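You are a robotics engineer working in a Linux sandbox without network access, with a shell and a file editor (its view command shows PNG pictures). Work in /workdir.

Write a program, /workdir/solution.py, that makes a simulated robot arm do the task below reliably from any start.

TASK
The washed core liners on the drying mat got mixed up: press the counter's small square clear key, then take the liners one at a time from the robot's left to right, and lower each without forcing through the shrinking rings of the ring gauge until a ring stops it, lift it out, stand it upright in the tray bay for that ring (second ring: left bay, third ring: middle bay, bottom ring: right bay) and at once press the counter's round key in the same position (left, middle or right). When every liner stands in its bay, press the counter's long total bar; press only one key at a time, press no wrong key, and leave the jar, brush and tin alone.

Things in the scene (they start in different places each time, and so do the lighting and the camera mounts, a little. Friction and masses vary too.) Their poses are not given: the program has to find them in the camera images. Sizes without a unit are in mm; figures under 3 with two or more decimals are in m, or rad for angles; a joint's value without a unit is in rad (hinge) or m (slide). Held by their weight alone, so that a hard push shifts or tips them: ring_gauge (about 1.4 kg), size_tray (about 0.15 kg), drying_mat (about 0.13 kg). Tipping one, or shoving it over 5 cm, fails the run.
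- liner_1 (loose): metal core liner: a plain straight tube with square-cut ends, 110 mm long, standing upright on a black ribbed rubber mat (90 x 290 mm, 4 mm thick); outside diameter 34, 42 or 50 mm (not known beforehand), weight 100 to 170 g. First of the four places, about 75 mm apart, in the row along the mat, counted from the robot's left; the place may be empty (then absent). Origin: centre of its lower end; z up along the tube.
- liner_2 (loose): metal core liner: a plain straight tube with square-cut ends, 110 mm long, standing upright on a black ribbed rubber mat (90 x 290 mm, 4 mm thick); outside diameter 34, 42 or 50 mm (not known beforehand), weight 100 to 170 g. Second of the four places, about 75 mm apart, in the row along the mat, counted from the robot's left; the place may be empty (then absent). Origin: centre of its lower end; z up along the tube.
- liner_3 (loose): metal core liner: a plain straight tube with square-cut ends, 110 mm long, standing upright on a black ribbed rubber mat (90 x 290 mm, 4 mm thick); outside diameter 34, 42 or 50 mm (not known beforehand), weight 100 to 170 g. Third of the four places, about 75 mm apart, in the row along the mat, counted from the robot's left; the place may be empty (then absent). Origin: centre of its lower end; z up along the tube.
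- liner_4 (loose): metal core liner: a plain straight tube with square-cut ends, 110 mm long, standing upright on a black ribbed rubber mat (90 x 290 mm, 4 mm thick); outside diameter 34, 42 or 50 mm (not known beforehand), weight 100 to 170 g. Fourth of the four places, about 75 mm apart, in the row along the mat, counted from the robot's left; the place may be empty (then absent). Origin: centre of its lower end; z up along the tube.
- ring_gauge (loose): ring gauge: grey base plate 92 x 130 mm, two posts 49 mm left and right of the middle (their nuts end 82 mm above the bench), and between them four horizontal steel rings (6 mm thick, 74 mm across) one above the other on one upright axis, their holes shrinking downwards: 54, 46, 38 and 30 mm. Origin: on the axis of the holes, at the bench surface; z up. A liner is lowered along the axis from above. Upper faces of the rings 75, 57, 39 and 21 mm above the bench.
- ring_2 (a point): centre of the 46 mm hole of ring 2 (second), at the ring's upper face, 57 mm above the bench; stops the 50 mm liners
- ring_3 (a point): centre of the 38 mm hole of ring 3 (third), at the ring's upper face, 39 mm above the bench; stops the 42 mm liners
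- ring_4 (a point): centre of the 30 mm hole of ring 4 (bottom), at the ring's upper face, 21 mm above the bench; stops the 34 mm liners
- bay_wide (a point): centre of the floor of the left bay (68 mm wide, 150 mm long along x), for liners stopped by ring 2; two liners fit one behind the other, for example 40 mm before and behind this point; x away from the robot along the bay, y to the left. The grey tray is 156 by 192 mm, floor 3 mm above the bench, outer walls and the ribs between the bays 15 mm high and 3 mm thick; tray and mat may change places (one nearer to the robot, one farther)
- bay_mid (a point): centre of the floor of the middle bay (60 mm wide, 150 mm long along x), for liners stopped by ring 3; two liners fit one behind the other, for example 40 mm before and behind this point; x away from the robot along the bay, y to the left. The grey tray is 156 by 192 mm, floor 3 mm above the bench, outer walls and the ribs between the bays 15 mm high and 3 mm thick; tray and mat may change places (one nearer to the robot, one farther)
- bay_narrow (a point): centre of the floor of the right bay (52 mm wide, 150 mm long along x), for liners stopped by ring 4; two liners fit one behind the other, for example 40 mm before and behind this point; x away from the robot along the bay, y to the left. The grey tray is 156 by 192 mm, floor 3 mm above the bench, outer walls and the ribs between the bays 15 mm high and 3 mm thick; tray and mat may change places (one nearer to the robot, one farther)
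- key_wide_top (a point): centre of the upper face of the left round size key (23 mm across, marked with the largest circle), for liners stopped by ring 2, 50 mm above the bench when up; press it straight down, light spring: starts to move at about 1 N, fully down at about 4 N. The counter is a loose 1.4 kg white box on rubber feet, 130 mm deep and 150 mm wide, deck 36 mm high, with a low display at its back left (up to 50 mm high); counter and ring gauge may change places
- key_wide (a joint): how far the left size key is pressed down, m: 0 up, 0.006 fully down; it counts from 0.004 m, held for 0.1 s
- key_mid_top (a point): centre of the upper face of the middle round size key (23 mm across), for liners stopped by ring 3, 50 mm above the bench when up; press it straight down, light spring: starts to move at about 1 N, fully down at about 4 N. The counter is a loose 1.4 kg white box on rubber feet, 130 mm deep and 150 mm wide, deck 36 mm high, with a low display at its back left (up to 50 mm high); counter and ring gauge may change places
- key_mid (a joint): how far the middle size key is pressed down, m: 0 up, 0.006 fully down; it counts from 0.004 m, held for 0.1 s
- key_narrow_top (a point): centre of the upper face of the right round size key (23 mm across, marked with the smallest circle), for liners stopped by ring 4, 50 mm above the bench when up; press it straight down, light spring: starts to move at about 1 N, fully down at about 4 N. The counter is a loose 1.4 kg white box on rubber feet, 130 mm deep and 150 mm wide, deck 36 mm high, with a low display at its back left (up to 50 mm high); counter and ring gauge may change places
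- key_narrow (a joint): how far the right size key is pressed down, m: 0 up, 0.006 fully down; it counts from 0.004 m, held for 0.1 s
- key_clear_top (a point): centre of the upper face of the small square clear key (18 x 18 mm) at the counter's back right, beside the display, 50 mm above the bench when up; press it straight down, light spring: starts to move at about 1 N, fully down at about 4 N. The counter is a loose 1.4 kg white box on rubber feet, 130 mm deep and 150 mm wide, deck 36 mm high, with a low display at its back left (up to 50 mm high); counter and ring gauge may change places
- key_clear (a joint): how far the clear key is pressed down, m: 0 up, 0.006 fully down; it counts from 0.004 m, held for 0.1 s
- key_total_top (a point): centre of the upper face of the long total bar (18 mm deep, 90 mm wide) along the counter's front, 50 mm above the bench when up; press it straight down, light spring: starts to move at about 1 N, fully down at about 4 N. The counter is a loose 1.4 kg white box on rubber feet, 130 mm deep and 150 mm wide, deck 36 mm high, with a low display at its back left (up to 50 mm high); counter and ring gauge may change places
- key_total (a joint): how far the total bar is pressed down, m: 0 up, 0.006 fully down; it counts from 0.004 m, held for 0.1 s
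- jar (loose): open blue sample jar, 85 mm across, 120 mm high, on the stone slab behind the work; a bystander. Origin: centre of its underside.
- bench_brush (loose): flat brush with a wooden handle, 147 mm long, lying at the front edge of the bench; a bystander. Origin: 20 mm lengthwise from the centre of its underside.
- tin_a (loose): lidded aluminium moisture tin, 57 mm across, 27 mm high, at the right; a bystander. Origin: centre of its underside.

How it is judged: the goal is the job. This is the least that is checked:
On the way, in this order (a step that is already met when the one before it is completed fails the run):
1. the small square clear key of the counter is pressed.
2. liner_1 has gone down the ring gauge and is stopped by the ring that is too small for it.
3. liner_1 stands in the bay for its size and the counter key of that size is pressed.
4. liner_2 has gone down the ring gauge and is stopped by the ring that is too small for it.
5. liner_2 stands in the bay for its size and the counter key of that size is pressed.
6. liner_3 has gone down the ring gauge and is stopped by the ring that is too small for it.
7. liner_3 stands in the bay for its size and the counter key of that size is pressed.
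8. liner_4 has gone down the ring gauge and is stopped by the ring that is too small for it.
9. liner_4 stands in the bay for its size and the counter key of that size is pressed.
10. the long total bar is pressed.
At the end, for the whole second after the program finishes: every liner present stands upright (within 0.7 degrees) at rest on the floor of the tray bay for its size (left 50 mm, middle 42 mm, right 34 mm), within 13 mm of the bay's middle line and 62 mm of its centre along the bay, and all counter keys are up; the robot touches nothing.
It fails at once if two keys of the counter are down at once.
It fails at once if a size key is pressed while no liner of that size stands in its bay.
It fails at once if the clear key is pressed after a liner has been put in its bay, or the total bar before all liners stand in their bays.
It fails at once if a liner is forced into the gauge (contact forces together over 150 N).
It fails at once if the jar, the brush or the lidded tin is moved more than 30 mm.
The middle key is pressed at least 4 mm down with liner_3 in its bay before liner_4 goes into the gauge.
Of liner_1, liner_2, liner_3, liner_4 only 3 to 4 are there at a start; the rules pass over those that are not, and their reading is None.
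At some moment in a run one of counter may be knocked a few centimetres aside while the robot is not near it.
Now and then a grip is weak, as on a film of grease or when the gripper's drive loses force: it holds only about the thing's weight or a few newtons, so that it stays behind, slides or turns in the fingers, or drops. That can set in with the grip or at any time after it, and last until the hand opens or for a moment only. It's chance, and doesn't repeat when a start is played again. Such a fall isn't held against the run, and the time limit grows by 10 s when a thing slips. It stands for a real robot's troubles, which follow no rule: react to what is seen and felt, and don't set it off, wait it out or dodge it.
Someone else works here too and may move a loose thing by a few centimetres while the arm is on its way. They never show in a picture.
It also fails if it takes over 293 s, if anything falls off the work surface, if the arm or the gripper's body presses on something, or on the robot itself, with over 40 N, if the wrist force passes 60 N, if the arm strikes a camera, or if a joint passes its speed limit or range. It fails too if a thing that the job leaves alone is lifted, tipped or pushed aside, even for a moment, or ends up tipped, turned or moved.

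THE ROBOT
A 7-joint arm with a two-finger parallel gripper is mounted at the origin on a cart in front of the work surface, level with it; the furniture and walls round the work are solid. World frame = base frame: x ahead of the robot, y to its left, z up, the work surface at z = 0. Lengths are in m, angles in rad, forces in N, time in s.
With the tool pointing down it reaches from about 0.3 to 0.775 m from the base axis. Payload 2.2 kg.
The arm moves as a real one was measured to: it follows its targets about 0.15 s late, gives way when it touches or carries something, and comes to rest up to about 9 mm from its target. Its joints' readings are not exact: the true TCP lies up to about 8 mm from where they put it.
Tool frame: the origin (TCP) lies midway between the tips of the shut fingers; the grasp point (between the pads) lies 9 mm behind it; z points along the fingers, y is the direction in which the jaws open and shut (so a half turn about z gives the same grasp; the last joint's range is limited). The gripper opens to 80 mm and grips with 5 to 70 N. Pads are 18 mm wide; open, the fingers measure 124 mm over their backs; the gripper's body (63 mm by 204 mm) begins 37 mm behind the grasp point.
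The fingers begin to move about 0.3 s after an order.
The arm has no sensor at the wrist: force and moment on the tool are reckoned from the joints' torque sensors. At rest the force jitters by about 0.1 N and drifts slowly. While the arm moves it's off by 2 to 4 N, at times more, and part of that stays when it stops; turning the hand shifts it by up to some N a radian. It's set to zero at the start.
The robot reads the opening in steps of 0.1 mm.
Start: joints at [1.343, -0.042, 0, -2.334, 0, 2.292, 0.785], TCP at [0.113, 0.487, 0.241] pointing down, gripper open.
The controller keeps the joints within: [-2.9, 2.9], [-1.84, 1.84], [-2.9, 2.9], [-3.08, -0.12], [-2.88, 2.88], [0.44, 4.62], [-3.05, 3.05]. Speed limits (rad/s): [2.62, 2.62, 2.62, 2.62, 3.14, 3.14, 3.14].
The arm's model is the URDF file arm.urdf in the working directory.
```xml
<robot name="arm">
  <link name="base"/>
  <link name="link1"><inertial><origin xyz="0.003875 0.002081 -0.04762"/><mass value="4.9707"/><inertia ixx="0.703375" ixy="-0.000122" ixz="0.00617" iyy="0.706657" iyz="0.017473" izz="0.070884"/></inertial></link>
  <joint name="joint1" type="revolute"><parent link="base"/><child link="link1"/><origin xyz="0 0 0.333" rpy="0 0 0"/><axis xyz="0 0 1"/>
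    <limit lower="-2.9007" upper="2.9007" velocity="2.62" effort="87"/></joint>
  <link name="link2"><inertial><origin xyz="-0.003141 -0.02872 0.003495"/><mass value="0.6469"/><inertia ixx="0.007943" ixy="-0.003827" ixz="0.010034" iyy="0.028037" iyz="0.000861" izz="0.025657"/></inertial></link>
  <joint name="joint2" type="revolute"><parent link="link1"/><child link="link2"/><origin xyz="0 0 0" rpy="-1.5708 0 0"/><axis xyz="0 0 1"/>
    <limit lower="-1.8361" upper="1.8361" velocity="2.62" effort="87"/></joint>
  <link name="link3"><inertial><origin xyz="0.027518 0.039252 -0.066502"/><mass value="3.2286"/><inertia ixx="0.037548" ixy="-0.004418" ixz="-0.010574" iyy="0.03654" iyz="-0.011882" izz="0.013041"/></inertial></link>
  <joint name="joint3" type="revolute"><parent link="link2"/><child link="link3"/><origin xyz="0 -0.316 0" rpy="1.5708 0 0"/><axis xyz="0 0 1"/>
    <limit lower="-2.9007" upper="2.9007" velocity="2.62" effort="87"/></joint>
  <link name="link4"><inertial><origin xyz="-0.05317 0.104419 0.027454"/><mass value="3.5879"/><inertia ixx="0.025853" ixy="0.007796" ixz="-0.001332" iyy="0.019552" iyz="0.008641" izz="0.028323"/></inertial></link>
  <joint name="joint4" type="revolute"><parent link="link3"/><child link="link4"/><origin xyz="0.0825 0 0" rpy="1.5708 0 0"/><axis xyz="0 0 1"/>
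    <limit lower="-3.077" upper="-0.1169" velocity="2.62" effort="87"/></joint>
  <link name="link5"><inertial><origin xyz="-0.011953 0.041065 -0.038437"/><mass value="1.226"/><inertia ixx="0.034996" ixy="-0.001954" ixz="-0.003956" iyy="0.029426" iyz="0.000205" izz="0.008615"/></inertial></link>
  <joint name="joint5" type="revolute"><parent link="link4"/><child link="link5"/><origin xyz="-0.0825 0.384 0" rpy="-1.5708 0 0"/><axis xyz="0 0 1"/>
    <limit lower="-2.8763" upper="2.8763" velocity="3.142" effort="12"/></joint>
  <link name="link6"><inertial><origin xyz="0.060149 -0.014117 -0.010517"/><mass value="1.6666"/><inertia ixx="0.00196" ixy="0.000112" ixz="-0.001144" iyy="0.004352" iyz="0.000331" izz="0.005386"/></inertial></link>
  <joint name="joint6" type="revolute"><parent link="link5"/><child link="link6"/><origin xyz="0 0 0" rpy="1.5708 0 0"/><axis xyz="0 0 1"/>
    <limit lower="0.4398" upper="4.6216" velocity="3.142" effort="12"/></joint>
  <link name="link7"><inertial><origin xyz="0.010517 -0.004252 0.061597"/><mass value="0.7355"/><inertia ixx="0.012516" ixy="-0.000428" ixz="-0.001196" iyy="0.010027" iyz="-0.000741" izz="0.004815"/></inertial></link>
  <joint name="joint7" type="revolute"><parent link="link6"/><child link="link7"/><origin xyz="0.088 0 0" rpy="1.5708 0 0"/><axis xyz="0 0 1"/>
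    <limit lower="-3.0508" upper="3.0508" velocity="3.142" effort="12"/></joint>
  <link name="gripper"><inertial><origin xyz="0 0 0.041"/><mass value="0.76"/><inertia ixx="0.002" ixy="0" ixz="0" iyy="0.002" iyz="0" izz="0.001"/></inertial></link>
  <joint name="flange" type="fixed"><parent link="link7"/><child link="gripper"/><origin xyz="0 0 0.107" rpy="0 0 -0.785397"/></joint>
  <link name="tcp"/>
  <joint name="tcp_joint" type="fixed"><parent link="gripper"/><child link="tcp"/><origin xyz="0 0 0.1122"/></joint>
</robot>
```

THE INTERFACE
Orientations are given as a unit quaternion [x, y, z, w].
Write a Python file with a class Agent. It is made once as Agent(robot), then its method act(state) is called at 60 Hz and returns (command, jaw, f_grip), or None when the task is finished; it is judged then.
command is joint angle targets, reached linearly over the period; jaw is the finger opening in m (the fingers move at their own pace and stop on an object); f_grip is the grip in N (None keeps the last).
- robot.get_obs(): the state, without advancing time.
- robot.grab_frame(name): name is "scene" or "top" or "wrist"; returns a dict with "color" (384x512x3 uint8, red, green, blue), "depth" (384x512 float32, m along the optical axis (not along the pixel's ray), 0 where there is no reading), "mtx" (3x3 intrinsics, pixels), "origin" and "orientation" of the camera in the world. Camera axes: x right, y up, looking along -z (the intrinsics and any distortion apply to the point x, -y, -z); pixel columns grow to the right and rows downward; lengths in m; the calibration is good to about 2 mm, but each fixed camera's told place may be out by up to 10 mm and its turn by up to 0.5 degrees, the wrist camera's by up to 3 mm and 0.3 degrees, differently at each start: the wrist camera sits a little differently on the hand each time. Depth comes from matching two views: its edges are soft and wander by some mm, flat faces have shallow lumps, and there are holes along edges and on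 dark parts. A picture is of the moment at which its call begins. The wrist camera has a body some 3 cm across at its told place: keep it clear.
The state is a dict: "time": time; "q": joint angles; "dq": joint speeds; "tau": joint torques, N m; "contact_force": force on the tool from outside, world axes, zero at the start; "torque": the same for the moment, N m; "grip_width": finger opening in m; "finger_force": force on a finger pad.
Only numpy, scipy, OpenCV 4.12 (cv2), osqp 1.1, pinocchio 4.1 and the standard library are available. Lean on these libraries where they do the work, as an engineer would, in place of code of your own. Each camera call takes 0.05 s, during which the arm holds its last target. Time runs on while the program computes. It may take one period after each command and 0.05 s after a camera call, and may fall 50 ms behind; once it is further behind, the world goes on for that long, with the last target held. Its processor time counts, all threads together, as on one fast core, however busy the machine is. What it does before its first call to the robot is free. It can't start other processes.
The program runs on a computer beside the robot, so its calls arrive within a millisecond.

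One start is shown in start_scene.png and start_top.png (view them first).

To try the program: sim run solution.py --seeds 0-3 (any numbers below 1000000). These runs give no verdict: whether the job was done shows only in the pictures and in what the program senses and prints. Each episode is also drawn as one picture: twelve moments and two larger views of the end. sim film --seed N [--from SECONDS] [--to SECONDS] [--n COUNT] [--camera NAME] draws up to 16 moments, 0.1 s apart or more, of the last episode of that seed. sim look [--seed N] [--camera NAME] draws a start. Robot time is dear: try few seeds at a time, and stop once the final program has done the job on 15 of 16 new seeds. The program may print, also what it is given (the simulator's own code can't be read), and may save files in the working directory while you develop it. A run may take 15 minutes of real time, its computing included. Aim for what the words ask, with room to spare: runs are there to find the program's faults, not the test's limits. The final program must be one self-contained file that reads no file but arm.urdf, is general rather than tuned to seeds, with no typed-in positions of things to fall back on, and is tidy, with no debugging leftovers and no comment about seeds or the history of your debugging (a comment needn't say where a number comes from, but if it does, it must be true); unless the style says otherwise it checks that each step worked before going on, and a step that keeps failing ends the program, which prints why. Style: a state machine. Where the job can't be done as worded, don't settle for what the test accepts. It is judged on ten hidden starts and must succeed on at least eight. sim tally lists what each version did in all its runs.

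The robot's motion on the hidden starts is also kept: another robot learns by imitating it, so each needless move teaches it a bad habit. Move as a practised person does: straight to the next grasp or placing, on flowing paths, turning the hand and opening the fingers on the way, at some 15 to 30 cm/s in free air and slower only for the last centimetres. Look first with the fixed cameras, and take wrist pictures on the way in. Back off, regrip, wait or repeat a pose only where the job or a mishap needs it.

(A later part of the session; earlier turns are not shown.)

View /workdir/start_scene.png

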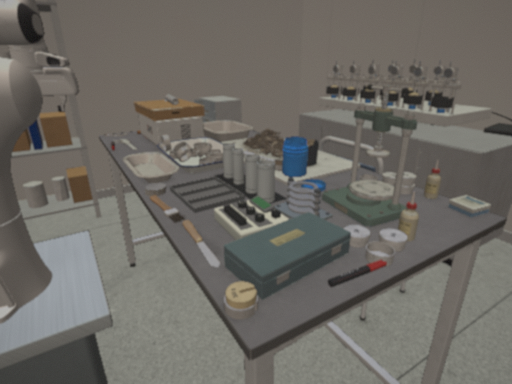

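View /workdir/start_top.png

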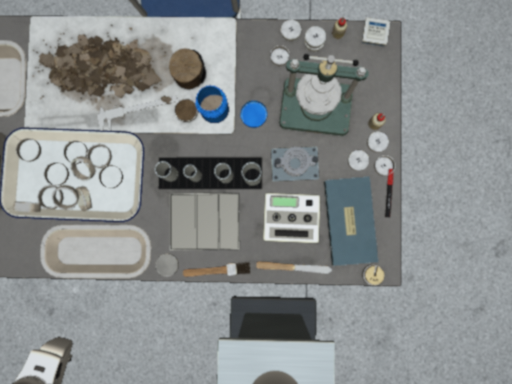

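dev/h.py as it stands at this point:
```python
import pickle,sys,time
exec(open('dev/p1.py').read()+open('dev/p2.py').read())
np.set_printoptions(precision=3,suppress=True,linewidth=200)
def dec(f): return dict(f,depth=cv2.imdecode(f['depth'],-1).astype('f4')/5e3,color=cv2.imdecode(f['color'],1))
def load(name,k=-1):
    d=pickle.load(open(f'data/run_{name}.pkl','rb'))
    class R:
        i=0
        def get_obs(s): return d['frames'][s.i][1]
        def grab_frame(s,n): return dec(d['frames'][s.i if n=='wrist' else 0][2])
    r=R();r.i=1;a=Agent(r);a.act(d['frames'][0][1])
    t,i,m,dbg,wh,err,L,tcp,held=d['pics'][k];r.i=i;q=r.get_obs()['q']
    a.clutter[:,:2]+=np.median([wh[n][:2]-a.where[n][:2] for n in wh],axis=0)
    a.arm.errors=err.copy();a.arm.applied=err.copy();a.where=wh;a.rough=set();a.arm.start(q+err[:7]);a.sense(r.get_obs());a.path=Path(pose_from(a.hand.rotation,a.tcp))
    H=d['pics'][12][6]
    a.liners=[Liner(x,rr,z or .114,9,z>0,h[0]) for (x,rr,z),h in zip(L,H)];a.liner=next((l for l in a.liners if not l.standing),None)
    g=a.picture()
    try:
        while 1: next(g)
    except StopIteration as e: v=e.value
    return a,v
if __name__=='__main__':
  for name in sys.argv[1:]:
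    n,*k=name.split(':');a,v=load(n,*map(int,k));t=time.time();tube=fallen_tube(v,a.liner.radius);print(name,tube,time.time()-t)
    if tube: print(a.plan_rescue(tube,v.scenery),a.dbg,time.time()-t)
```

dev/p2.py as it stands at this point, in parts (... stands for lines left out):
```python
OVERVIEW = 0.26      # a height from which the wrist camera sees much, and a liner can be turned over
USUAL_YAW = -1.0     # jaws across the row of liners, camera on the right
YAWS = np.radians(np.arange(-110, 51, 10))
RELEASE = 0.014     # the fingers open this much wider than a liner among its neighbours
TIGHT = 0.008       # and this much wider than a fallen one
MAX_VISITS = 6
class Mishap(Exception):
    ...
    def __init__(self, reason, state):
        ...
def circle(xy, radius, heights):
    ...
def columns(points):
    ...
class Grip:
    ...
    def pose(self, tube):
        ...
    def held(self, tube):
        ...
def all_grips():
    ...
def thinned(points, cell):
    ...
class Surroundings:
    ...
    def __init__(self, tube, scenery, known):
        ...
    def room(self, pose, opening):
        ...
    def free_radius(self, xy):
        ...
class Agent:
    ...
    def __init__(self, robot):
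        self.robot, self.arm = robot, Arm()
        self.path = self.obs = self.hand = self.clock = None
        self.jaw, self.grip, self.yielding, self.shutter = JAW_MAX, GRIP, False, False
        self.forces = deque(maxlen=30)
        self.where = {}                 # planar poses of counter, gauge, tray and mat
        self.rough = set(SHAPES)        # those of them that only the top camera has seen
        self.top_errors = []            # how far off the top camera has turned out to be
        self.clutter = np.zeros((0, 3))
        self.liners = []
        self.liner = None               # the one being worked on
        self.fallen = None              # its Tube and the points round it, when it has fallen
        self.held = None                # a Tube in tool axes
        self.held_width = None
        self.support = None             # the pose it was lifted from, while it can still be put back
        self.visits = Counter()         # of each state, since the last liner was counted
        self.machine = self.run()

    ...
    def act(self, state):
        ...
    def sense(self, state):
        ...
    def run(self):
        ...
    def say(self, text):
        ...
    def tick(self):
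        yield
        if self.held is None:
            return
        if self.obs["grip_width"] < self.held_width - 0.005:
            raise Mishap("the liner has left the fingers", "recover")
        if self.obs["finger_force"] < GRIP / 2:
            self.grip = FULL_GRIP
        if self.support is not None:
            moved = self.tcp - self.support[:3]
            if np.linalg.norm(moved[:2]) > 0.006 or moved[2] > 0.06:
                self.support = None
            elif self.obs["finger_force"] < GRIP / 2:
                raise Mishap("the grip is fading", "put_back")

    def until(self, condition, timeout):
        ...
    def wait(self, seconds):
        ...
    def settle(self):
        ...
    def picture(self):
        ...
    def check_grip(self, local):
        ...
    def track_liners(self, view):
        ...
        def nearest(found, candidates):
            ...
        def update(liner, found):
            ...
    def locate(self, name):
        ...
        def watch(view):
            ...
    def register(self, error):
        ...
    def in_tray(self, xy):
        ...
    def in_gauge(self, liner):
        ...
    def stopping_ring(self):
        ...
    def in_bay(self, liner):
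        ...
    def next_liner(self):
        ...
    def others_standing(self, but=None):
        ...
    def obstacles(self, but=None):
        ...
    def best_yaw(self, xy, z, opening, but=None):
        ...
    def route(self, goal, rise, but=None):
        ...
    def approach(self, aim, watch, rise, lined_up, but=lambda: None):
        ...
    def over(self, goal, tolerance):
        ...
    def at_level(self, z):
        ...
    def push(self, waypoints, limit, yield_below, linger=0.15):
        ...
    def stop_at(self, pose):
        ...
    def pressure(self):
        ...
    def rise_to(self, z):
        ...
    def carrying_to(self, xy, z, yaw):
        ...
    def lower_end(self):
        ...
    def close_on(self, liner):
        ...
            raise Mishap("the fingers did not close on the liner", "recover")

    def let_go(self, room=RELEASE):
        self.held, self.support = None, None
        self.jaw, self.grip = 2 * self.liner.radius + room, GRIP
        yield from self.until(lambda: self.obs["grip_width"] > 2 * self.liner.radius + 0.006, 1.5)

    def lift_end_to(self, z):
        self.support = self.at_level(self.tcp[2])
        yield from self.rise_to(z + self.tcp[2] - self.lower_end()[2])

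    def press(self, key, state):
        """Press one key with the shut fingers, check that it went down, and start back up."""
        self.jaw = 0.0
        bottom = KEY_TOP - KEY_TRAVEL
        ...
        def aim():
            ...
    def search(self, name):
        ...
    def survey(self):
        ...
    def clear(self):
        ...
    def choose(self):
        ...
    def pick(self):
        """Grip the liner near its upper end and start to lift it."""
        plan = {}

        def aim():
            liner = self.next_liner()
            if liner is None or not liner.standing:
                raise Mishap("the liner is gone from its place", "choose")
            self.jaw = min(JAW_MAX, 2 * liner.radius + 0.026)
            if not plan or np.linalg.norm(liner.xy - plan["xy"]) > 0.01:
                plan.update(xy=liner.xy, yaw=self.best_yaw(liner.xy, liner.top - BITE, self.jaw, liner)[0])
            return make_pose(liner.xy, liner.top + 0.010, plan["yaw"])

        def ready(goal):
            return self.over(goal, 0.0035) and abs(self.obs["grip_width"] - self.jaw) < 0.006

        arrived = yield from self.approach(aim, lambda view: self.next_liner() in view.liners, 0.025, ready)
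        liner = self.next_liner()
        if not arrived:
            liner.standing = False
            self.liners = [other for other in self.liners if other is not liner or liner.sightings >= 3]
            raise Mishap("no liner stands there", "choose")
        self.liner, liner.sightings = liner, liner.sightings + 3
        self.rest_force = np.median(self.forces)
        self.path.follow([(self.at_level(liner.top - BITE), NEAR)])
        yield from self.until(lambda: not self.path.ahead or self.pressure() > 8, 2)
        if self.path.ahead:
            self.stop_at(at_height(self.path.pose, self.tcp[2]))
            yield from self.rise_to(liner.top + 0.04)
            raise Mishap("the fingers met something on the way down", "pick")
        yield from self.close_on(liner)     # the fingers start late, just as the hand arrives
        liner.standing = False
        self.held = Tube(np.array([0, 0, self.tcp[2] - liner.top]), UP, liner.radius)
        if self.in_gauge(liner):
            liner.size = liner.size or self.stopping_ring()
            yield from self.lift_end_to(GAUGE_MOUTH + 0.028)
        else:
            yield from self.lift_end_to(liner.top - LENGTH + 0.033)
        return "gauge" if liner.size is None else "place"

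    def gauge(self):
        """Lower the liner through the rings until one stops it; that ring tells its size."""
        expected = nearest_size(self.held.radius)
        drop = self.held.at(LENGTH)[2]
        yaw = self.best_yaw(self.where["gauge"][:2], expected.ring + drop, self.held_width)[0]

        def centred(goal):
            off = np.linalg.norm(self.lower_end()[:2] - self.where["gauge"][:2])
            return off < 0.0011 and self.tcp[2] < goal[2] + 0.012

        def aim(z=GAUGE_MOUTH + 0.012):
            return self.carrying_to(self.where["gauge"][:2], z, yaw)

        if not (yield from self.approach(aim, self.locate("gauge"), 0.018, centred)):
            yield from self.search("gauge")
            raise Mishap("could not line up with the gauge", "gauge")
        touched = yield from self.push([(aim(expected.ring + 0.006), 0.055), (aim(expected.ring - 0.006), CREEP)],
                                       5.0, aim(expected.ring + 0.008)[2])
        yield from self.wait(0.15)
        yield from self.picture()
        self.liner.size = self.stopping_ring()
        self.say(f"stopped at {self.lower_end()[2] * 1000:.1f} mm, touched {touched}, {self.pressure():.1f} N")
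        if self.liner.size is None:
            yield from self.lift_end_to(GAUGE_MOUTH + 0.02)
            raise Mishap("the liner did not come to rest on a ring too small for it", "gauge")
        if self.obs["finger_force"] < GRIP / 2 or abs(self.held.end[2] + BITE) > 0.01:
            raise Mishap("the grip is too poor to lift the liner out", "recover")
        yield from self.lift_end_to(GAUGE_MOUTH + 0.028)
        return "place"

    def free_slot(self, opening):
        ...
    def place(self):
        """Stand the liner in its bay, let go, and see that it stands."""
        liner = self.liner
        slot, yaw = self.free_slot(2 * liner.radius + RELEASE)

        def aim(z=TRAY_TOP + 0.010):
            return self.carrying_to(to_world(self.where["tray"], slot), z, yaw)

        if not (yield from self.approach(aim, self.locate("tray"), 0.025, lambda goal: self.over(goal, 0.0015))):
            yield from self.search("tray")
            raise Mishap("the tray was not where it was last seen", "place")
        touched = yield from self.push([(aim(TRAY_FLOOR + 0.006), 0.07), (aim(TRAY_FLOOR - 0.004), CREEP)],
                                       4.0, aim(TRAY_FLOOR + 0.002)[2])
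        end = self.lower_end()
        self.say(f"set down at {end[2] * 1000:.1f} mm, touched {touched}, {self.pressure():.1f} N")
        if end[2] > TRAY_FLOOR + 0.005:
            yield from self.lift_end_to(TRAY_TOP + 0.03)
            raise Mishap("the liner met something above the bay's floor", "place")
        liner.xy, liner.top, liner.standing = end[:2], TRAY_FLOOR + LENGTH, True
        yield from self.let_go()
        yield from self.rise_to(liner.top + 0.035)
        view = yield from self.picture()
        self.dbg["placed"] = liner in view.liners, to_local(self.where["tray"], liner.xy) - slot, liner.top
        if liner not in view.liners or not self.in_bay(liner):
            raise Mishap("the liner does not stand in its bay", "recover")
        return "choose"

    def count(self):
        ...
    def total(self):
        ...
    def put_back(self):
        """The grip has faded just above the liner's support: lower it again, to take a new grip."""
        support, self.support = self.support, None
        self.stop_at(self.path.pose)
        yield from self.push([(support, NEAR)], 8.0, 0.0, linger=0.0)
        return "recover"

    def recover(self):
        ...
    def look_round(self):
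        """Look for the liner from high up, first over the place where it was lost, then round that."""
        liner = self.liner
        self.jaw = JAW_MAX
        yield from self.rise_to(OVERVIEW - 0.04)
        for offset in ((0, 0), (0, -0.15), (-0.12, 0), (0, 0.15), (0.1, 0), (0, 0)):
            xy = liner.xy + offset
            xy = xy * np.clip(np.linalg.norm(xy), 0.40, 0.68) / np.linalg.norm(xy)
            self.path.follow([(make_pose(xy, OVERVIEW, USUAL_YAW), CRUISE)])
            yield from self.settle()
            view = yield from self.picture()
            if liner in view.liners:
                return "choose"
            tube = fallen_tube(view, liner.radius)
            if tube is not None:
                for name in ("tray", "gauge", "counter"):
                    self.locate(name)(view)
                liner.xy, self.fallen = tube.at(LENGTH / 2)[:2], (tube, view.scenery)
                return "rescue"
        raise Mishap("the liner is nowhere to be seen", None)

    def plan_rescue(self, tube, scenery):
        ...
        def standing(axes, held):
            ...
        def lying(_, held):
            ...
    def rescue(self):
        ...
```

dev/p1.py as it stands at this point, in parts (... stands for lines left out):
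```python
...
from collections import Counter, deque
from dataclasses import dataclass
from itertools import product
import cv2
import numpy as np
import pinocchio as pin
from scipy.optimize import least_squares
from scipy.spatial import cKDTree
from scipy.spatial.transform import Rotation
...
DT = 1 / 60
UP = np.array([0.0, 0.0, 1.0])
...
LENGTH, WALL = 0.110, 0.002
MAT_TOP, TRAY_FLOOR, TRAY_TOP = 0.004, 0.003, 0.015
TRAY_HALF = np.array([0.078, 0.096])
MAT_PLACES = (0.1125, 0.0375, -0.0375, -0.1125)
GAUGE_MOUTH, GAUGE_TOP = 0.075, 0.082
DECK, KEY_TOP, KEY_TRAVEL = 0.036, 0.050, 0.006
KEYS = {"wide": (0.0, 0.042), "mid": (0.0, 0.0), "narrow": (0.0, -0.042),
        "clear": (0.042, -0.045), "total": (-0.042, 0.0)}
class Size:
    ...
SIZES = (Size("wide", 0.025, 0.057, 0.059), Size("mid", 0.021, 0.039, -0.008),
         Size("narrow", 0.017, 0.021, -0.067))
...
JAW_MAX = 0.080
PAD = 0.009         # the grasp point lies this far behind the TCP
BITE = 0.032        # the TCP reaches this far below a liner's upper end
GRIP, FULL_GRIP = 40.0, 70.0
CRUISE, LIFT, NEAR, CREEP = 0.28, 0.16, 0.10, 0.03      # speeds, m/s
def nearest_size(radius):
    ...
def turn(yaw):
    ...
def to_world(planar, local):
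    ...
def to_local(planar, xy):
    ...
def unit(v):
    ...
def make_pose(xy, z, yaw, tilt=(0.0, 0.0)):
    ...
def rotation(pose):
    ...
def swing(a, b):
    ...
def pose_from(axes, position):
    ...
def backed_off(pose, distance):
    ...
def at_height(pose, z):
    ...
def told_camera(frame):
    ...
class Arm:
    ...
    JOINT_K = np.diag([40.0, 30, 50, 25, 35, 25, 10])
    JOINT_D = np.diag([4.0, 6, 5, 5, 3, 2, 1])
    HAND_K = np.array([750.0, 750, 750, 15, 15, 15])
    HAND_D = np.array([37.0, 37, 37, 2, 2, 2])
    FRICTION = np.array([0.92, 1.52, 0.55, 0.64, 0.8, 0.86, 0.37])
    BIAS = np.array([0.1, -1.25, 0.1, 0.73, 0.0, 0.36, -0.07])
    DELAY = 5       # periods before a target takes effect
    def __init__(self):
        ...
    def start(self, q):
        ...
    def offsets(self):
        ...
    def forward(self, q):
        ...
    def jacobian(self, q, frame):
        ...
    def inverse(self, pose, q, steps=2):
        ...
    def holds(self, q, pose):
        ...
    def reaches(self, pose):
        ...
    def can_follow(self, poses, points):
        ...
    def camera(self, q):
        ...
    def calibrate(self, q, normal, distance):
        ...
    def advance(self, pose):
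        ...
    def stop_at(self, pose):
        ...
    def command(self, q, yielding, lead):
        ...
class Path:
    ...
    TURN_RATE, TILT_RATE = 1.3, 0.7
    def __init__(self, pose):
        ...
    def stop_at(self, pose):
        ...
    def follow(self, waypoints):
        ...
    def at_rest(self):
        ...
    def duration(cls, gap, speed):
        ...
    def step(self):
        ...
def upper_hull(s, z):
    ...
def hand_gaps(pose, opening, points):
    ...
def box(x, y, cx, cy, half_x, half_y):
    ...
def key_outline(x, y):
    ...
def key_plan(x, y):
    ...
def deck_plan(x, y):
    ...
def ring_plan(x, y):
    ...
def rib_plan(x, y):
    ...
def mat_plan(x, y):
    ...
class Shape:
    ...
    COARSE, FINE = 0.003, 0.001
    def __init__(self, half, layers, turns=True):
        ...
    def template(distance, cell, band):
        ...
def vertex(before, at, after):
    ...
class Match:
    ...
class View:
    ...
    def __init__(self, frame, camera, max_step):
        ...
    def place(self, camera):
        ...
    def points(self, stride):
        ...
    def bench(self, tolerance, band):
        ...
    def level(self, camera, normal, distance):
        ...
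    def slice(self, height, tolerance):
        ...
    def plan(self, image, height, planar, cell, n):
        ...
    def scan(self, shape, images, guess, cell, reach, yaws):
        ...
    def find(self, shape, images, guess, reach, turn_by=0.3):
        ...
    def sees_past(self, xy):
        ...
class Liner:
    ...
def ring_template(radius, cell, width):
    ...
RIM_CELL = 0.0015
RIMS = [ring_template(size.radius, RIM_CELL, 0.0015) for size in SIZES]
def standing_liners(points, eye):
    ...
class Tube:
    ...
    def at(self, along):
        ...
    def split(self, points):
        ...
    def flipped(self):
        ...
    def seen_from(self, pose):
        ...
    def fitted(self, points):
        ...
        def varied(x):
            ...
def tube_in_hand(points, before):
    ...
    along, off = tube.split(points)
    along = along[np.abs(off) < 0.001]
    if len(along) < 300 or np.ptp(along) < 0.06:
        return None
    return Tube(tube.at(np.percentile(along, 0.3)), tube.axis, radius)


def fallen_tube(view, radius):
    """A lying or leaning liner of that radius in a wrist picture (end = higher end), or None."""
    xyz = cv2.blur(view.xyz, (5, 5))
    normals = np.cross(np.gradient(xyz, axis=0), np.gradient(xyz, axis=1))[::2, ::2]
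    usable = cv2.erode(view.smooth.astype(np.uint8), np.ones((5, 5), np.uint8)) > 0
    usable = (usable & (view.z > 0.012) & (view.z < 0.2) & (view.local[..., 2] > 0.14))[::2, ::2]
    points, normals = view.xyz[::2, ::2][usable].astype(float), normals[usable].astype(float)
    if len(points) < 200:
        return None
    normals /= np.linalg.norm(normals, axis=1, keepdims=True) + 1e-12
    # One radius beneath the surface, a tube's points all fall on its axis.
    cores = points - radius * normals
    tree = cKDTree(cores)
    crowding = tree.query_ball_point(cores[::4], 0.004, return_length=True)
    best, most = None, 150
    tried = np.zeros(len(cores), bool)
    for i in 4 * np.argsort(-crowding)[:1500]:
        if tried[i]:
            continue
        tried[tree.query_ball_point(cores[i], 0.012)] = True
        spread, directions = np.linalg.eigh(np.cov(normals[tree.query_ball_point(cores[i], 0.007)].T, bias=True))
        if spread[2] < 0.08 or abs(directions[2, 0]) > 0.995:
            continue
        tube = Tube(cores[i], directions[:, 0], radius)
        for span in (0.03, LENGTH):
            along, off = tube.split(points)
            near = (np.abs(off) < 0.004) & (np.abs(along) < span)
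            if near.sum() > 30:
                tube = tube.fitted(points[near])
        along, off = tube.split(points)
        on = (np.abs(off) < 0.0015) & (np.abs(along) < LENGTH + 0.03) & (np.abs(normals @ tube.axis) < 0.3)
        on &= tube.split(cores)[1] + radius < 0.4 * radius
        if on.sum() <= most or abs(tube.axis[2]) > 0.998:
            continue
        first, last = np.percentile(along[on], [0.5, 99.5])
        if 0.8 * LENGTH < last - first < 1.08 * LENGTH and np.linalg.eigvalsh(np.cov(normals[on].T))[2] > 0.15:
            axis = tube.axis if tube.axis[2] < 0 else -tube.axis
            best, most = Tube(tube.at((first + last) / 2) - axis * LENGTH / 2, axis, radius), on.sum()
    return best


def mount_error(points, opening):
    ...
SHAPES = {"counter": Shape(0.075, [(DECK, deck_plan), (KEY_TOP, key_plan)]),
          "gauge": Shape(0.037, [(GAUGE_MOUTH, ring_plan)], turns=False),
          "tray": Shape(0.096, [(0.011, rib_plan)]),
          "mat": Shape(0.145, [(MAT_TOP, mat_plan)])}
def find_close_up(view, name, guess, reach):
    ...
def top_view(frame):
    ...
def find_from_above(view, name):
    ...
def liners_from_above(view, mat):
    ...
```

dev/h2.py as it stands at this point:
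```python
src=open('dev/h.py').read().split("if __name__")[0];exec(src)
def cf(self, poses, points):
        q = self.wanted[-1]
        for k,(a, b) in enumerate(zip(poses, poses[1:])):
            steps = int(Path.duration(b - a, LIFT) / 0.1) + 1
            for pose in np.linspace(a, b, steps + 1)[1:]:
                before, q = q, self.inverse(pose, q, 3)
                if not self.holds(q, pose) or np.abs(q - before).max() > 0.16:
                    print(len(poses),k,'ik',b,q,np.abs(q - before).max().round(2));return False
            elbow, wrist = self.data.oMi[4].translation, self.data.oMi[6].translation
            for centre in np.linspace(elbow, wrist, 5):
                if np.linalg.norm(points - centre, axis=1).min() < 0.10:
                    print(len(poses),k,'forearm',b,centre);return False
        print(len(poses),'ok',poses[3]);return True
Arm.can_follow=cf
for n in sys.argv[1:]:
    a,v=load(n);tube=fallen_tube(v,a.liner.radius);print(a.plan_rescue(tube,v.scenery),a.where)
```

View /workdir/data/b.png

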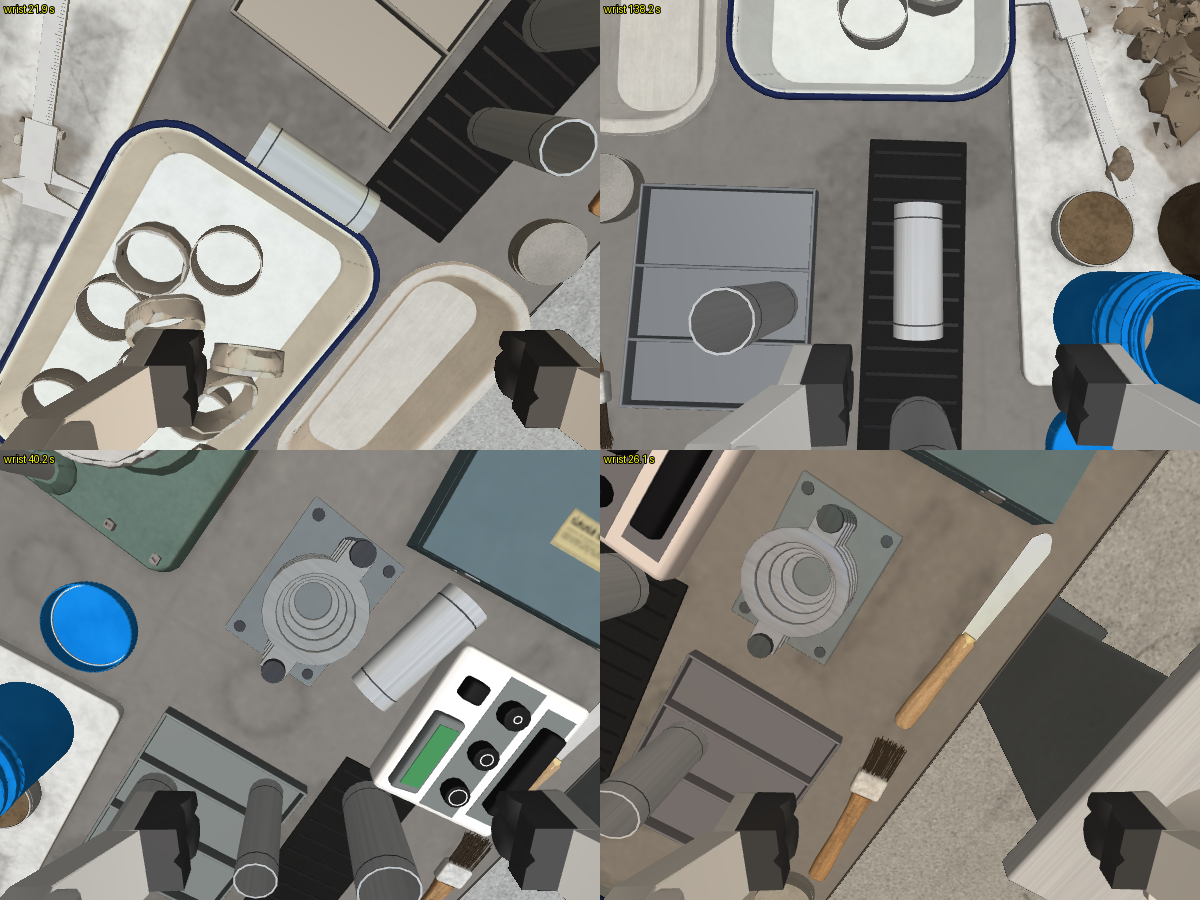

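```bash
cd /workdir; python dev/show.py 1503 5.5 11 0 | cut -c1-170;python dev/show.py 1503 8.1 9.5 6 | cut -c1-170; python dev/h.py 9634 7750; python dev/show.py 9634 19.5 25 0 | cut -c1-200
```

View /workdir/data/a.png

```text
5.85 PIC13  tcp[650.5 113.4 141.3] L [642.6 291.9 114. ] [625.7 145.  114.4] [632.5  78.3 114.6]
6.22 PIC14  tcp[643.3 214.7 145.8] L [642.6 291.9 114. ] [625.3 145.6 114.8] [632.5  78.3 114.6]
6.43 PIC15  tcp[641.7 272.4 146.6] L [645.2 293.1 114.4] [625.3 145.6 114.8] [632.5  78.3 114.6]
7.63 ## grip 41.2 mm, 40.0 N
7.78 ## pick: the grip is fading
7.78 ## put_back
8.15 ## recover
9.40 ## choose
9.40 ## pick
9.40 PIC16  tcp[645.  293.2 148.5] L [650.9 298.9 115.3] [625.3 145.6 114.8] [632.5  78.3 114.6]
9.62 PIC17  tcp[645.7 293.9 144.3] L [647.3 298.5 114.4] [625.3 145.6 114.8] [632.5  78.3 114.6]
9.83 PIC18  tcp[648.5 298.4 125.3] L [647.6 298.1 114.8] [625.3 145.6 114.8] [632.5  78.3 114.6]
10.95 ## grip 41.4 mm, 40.0 N
errors [ 0.  12.9  0.7  5.5 23.5 -7.4 -0.   3.5  1.3 -2.6  2.1] cpu [   0.     1.2    2.5 8456.1]
8.15 ## recover
8.18 [645.3 292.9  84.4] ref[645.2 293.1  82.4] yaw-0.87 e[-1.2  3.3  1.8  0.  -2.2  3.6 -0.7] F[-1.4 -6.1  3.5] w41.2 ff40 
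8.28 [645.3 292.9  84.4] ref[645.2 293.1  82.4] yaw-0.87 e[-1.2  3.3  1.8  0.  -2.2  3.6 -0.7] F[-1.4 -6.1  3.7] w41.2 ff40 
8.38 [645.2 293.   84.4] ref[645.2 293.1  82.4] yaw-0.87 e[-1.2  3.3  1.7  0.  -2.2  3.7 -0.7] F[-1.3 -6.1  3.6] w41.2 ff40 
8.48 [645.2 292.9  84.4] ref[645.2 293.1  82.4] yaw-0.87 e[-1.2  3.3  1.7  0.1 -2.1  3.6 -0.7] F[-1.1 -6.2  2.3] w42.4 ff0 
8.58 [644.8 292.7  83.1] ref[645.2 293.1  82.5] yaw-0.87 e[-1.2  1.4  1.7  0.1 -2.   3.7 -0.7] F[-1.  -5.8  2.5] w50.5 ff0 
8.68 [644.5 292.6  81.9] ref[645.2 293.1  84.6] yaw-0.87 e[-1.2 -0.6  1.7 -0.  -1.8  3.  -0.7] F[-1.3 -4.9  1. ] w55.3 ff0 
8.78 [645.  292.9  83.6] ref[645.2 293.1  92.1] yaw-0.87 e[-1.2 -3.3  1.5 -0.9 -1.8 -1.2 -0.7] F[-1.5 -5.1  0.5] w55.9 ff0 
8.88 [645.9 293.5  91.2] ref[645.2 293.1 105.2] yaw-0.87 e[-1.2 -6.3  1.3 -2.8 -1.8 -5.7 -0.7] F[-0.9 -7.  -0.5] w55.9 ff0 
8.98 [646.3 293.8 105.7] ref[645.2 293.1 121. ] yaw-0.87 e[-1.2 -6.3  1.3 -4.6 -1.7 -4.1 -0.7] F[-0.2 -3.5 -0.7] w55.9 ff0 
9.08 [646.3 293.7 123.4] ref[645.2 293.1 135.5] yaw-0.87 e[-1.2 -3.3  1.3 -4.5 -1.7 -0.7 -0.7] F[ 0.5 -6.8 -0.1] w55.9 ff0 
9.18 [645.7 293.5 138.4] ref[645.2 293.1 145. ] yaw-0.87 e[-1.2 -0.1  1.3 -2.6 -1.7  1.4 -0.7] F[-1.6 -7.4 -0.3] w55.9 ff0 
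9.28 [645.2 293.3 146.8] ref[645.2 293.1 148.6] yaw-0.87 e[-1.2  0.9  1.2 -0.6 -1.5  1.4 -0.7] F[ 0.4 -8.4  0.6] w55.9 ff0 
9.40 ## choose
9.40 ## pick
9.40 PIC16  tcp[645.  293.2 148.5] L [650.9 298.9 115.3] [625.3 145.6 114.8] [632.5  78.3 114.6]
9.43 [644.8 293.3 148.4] ref[645.4 293.3 148. ] yaw-0.87 e[-1.2 -0.6  0.9  0.5 -1.7 -0.3 -0.7] F[ 0.7 -9.  -0.9] w55.9 ff0 
errors [ 0.  12.9  0.7  5.5 23.5 -7.4 -0.   3.5  1.3 -2.6  2.1] cpu [   0.     1.2    2.5 8456.1]
  0.00 survey
9634 Tube(end=array([ 0.592, -0.07 ,  0.029]), axis=array([ 0.099,  0.995, -0.006]), radius=0.021) 0.6209771633148193
None {'trusted': True, 'plane': True, 'grips': 0} 1.4518446922302246
  0.00 survey
7750 Tube(end=array([ 0.545, -0.006,  0.021]), axis=array([-0.176, -0.984, -0.004]), radius=0.021) 0.9790365695953369
None {'trusted': True, 'plane': True, 'grips': 0} 1.776529312133789
19.77 PIC34  tcp[587.2 121.  213.2] m[481.5 -21.    0. ] 0.96 0.17 0.010 tube [ -0.7   0.1 -31.8] [-0.6  0.5]
20.13 PIC35  tcp[529.2  39.8 201.1] m[482.6 -22.7   0. ] 0.89 0.96 0.060 tube [ -0.6   0.2 -31.8] [-1.  -2.1]
20.35 PIC36  tcp[495.8  -4.8 188.8] m[481.9 -23.4   0. ] 0.87 0.73 0.039 tube [ 1.6  2.  -1.1] [-27.4  -6.5]
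20.57 PIC37  tcp[481.  -25.7 175.2] m[481.7 -24.1   0. ] 0.88 0.56 0.028 tube [ 1.   3.5 -4.6] [ 66.5 -48.2]
20.58 ## gauge: the liner has left the fingers
20.58 ## recover
21.45 ## look_round
21.45 PIC38  tcp[483.1 -23.5 185.9] L [518.  185.4 113. ] [480.7 -25.7   0. ] [623.8  76.6 113.7] [366.6 -68.9 114.7]
22.20 PIC39  tcp[479.4 -25.6 260.6] L [518.  185.4 113. ] [480.7 -25.7   0. ] [623.9  76.3 113. ] [366.6 -68.9 114.7]
23.23 PIC40  tcp[ 480.6 -177.8  259.9] L [518.  185.4 113. ] [480.7 -25.7   0. ] [623.9  76.3 113. ]
24.24 ## rescue
24.24 ## rescue: there is no room to take hold of the fallen liner
24.24 ## giving up: there is no room to take hold of the fallen liner
24.24 PIC41  tcp[397.3 -27.6 260.7] L [518.  185.4 113. ] [480.7 -25.7   0. ] [623.9  76.3 113. ]
errors [ 0.   9.5  3.9  2.1 21.2 -5.6  0.   0.9  2.5  0.9  1. ] cpu [   0.     1.4  106.3 1551.4]
```

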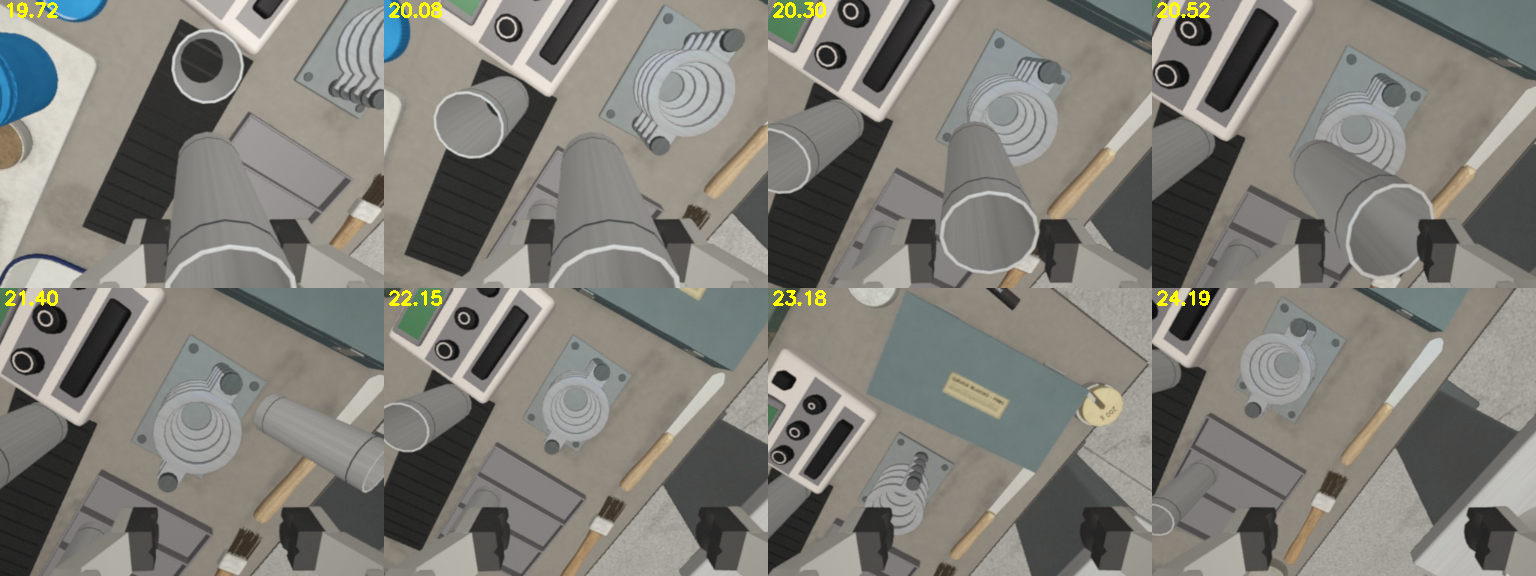

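```bash
cd /workdir; python - <<'E'
def rep(a,b):
    global p
    assert p.count(a)==1,(a,p.count(a));p=p.replace(a,b)
p=open('dev/p2.py').read()
rep('''        yield from self.close_on(liner)     # the fingers start late, just as the hand arrives
''','''        return "grip"       # the fingers start late, just as the hand arrives

    def grip(self):
        """Close on the standing liner and start to lift it."""
        liner = self.liner
        yield from self.close_on(liner)
''')
rep('"""Grip the liner near its upper end and start to lift it."""','"""Bring the open fingers down round the upper end of the next liner."""')
p=p.replace("self.grip,","self.squeeze,").replace("self.grip\n","self.squeeze\n").replace("self.grip =","self.squeeze =")
rep('''        yield from self.push([(support, NEAR)], 8.0, 0.0, linger=0.0)
        return "recover"
''','''        yield from self.push([(support, NEAR / 2)], 5.0, 0.0, linger=0.0)
        return "regrip"

    def regrip(self):
        """Open round the liner where it stands, and bring the fingers to the right depth again."""
        yield from self.let_go()
        self.yielding = False
        self.path.follow([(self.at_level(self.liner.top - BITE), NEAR)])
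        yield from self.until(lambda: not self.path.ahead, 2)
        return "grip"
''')
rep('''        if self.obs["finger_force"] < GRIP / 2 or abs(self.held.end[2] + BITE) > 0.01:
            raise Mishap("the grip is too poor to lift the liner out", "recover")
''','''        self.liner.xy, self.liner.top = self.lower_end()[:2], self.liner.size.ring + LENGTH
        if self.obs["finger_force"] < GRIP / 2 or abs(self.held.end[2] + BITE) > 0.01:
            raise Mishap("the grip is too poor to lift the liner out", "regrip")
''')
# put-back only applies to lifts from a known support
rep('''            yield from self.lift_end_to(GAUGE_MOUTH + 0.02)
''','''            yield from self.lift_end_to(GAUGE_MOUTH + 0.02, supported=False)
''')
rep("self.lift_end_to(TRAY_TOP + 0.03)","self.lift_end_to(TRAY_TOP + 0.03, supported=False)")
rep('''    def lift_end_to(self, z):
        self.support = self.at_level(self.tcp[2])
''','''    def lift_end_to(self, z, supported=True):
        self.support = self.at_level(self.tcp[2]) if supported else None
''')
rep("tube = fallen_tube(view, liner.radius)",'tube = fallen_tube(view, liner.radius, self.where["counter"])')
open('dev/p2.py','w').write(p)
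p=open('dev/p1.py').read()
rep("def fallen_tube(view, radius):","def fallen_tube(view, radius, counter):")
rep('''    if len(points) < 200:
        return None
    normals /=''','''    beside = (deck_plan(*to_local(counter, points[:, :2]).T) > 0.003) | (points[:, 2] > KEY_TOP + 0.003)
    points, normals = points[beside], normals[beside]       # the counter's rounded edges look like tubes
    if len(points) < 200:
        return None
    normals /=''')
open('dev/p1.py','w').write(p)
E
sed -i 's/fallen_tube(v,a.liner.radius)/fallen_tube(v,a.liner.radius,a.where["counter"])/' dev/h.py dev/h2.py
python dev/h.py 9634 7750 2597
cat > dev/h3.py <<'E'
src=open('dev/h.py').read().split("if __name__")[0];exec(src)
a,v=load('1503');tube=fallen_tube(v,a.liner.radius,a.where['counter']);print(tube,[(l.xy,l.home) for l in a.liners])
around=Surroundings(tube,v.scenery,a.obstacles()[0])
for xy in ([.645,.293],[.63,.225],[.46,.3],[.42,.26]):
 for ang in (45,55,65,78):
  for side in (1,-1):
    g=Grip(True,np.radians(ang),0,side,.018,0);held=g.held(tube);axes=rotation(g.pose(tube));axes=pin.exp3(swing(axes@held.axis,-UP))@axes;s=''
    for d in range(-150,181,30):
        t=pin.exp3(np.radians(d)*UP)@axes;p=pose_from(t,np.r_[xy,.004]-t@held.at(LENGTH))
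        s+=' %4d%s%s%s'%(np.degrees(np.arctan2(t[1,2],t[0,2])),'r' if around.room(p,.05)>.008 else '-','k' if a.arm.reaches(p) else '-','K' if a.arm.reaches(at_height(p,.26)) else '-')
    print(xy,ang,side,s)
E
python dev/h3.py
```

```text
  0.00 survey
9634 None 0.3114933967590332
  0.00 survey
7750 Tube(end=array([ 0.545, -0.006,  0.021]), axis=array([-0.176, -0.984, -0.004]), radius=0.021) 0.5781748294830322
None {'trusted': True, 'plane': True, 'grips': 0} 1.2517852783203125
  0.00 survey
2597 Tube(end=array([0.558, 0.013, 0.058]), axis=array([ 0.603,  0.735, -0.31 ]), radius=0.025) 0.6802611351013184
None {'trusted': True, 'plane': True, 'grips': 0} 2.080505847930908
  0.00 survey
Tube(end=array([0.627, 0.172, 0.025]), axis=array([ 0.01 ,  1.   , -0.002]), radius=0.021) [(array([0.502, 0.197]), array([0.643, 0.292])), (array([0.629, 0.226]), array([0.625, 0.146])), (array([0.629, 0.093]), array([0.633, 0.078]))]
[0.645, 0.293] 45 1   -60r--  -30r--    0r--   29-k-   59rkK   89rkK  119rkK  149---  179r-- -150r-- -120r--  -90rkK
[0.645, 0.293] 45 -1   -60r-K  -30rkK    0rkK   29r-K   59rk-   89r--  119r--  149r--  179r-- -150r-- -120r--  -90r--
[0.645, 0.293] 55 1   -60r--  -30r--    0r-K   29--K   59rkK   89-kK  119-kK  149---  179r-- -150r-- -120r--  -90r--
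[0.645, 0.293] 55 -1   -60r-K  -30r-K    0r-K   29r--   59rkK   89r--  119r--  149r--  179r-- -150r-- -120r--  -90r--
[0.645, 0.293] 65 1   -60rk-  -30r--    0---   29---   59-kK   89-kK  119-kK  149---  179--- -150r-- -120r--  -90r--
[0.645, 0.293] 65 -1   -60r-K  -30r--    0---   29---   59--K   89---  119---  149---  179--- -150r-- -120r--  -90r--
[0.645, 0.293] 78 1   -60-k-  -30---    0---   29---   59-kK   89-kK  119-kK  149---  179--- -150r-- -120---  -90---
[0.645, 0.293] 78 -1   -60r--  -30r--    0---   29---   59---   89---  119---  149---  179--- -150r-- -120r--  -90r--
[0.63, 0.225] 45 1   -60---  -30r--    0---   29-kK   59-kK   89-kK  119rkK  149-kK  179--- -150r-- -120rk-  -90rkK
[0.63, 0.225] 45 -1   -60--K  -30r-K    0r-K   29---   59-k-   89---  119r--  149---  179r-- -150r-- -120r--  -90r--
[0.63, 0.225] 55 1   -60-k-  -30---    0---   29-kK   59-kK   89-kK  119-kK  149---  179--- -150--- -120r--  -90r-K
[0.63, 0.225] 55 -1   -60--K  -30--K    0--K   29---   59-kK   89---  119---  149---  179--- -150--- -120r--  -90r--
[0.63, 0.225] 65 1   -60-kK  -30---    0---   29--K   59-kK   89-kK  119-kK  149---  179--- -150--- -120r--  -90r-K
[0.63, 0.225] 65 -1   -60---  -30---    0---   29---   59--K   89---  119---  149---  179--- -150--- -120r--  -90r--
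[0.63, 0.225] 78 1   -60-k-  -30---    0---   29---   59-kK   89-kK  119-kK  149---  179--- -150--- -120r--  -90r--
[0.63, 0.225] 78 -1   -60---  -30---    0---   29---   59---   89---  119---  149---  179--- -150--- -120r--  -90r--
[0.46, 0.3] 45 1   -60rk-  -30r--    0r--   29---   59-kK   89-kK  119-kK  149-kK  179-kK -150rkK -120rkK  -90rkK
[0.46, 0.3] 45 -1   -60r--  -30r-K    0r-K   29---   59--K   89r--  119r--  149---  179--- -150r-- -120r--  -90r--
[0.46, 0.3] 55 1   -60rk-  -30r--    0r--   29---   59-kK   89-kK  119-kK  149-kK  179-kK -150rk- -120rk-  -90rkK
[0.46, 0.3] 55 -1   -60r--  -30r--    0r--   29---   59---   89---  119---  149---  179--- -150r-- -120r--  -90r--
[0.46, 0.3] 65 1   -60rkK  -30r--    0r--   29---   59-kK   89-kK  119-kK  149-kK  179-k- -150r-- -120r--  -90r-K
[0.46, 0.3] 65 -1   -60r--  -30r--    0r--   29---   59---   89---  119---  149---  179--- -150r-- -120r--  -90r--
[0.46, 0.3] 78 1   -60-kK  -30---    0r--   29---   59-kK   89-kK  119-kK  149-kK  179--- -150--- -120---  -90---
[0.46, 0.3] 78 -1   -60r--  -30r--    0r--   29---   59---   89---  119---  149---  179--- -150r-- -120r--  -90r--
[0.42, 0.26] 45 1   -60rk-  -30r--    0r--   29r--   59-kK   89-kK  119-kK  149-kK  179-kK -150-kK -120rkK  -90rkK
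[0.42, 0.26] 45 -1   -60r--  -30r-K    0r-K   29r--   59--K   89---  119r--  149r--  179--- -150--- -120r--  -90r--
[0.42, 0.26] 55 1   -60rk-  -30rk-    0r--   29r--   59-kK   89-kK  119-kK  149-kK  179-kK -150-k- -120rkK  -90rkK
[0.42, 0.26] 55 -1   -60r--  -30r--    0r--   29r--   59---   89---  119---  149---  179--- -150--- -120r--  -90r--
[0.42, 0.26] 65 1   -60rkK  -30rk-    0r--   29r--   59-kK   89-kK  119-kK  149-kK  179-k- -150-k- -120rk-  -90rkK
[0.42, 0.26] 65 -1   -60r--  -30r--    0r--   29r--   59---   89---  119---  149---  179--- -150--- -120r--  -90r--
[0.42, 0.26] 78 1   -60-kK  -30r--    0r--   29r--   59-kK   89-kK  119-kK  149-kK  179--- -150--- -120---  -90-kK
[0.42, 0.26] 78 -1   -60r--  -30r--    0r--   29r--   59---   89---  119---  149---  179--- -150--- -120r--  -90r--
```

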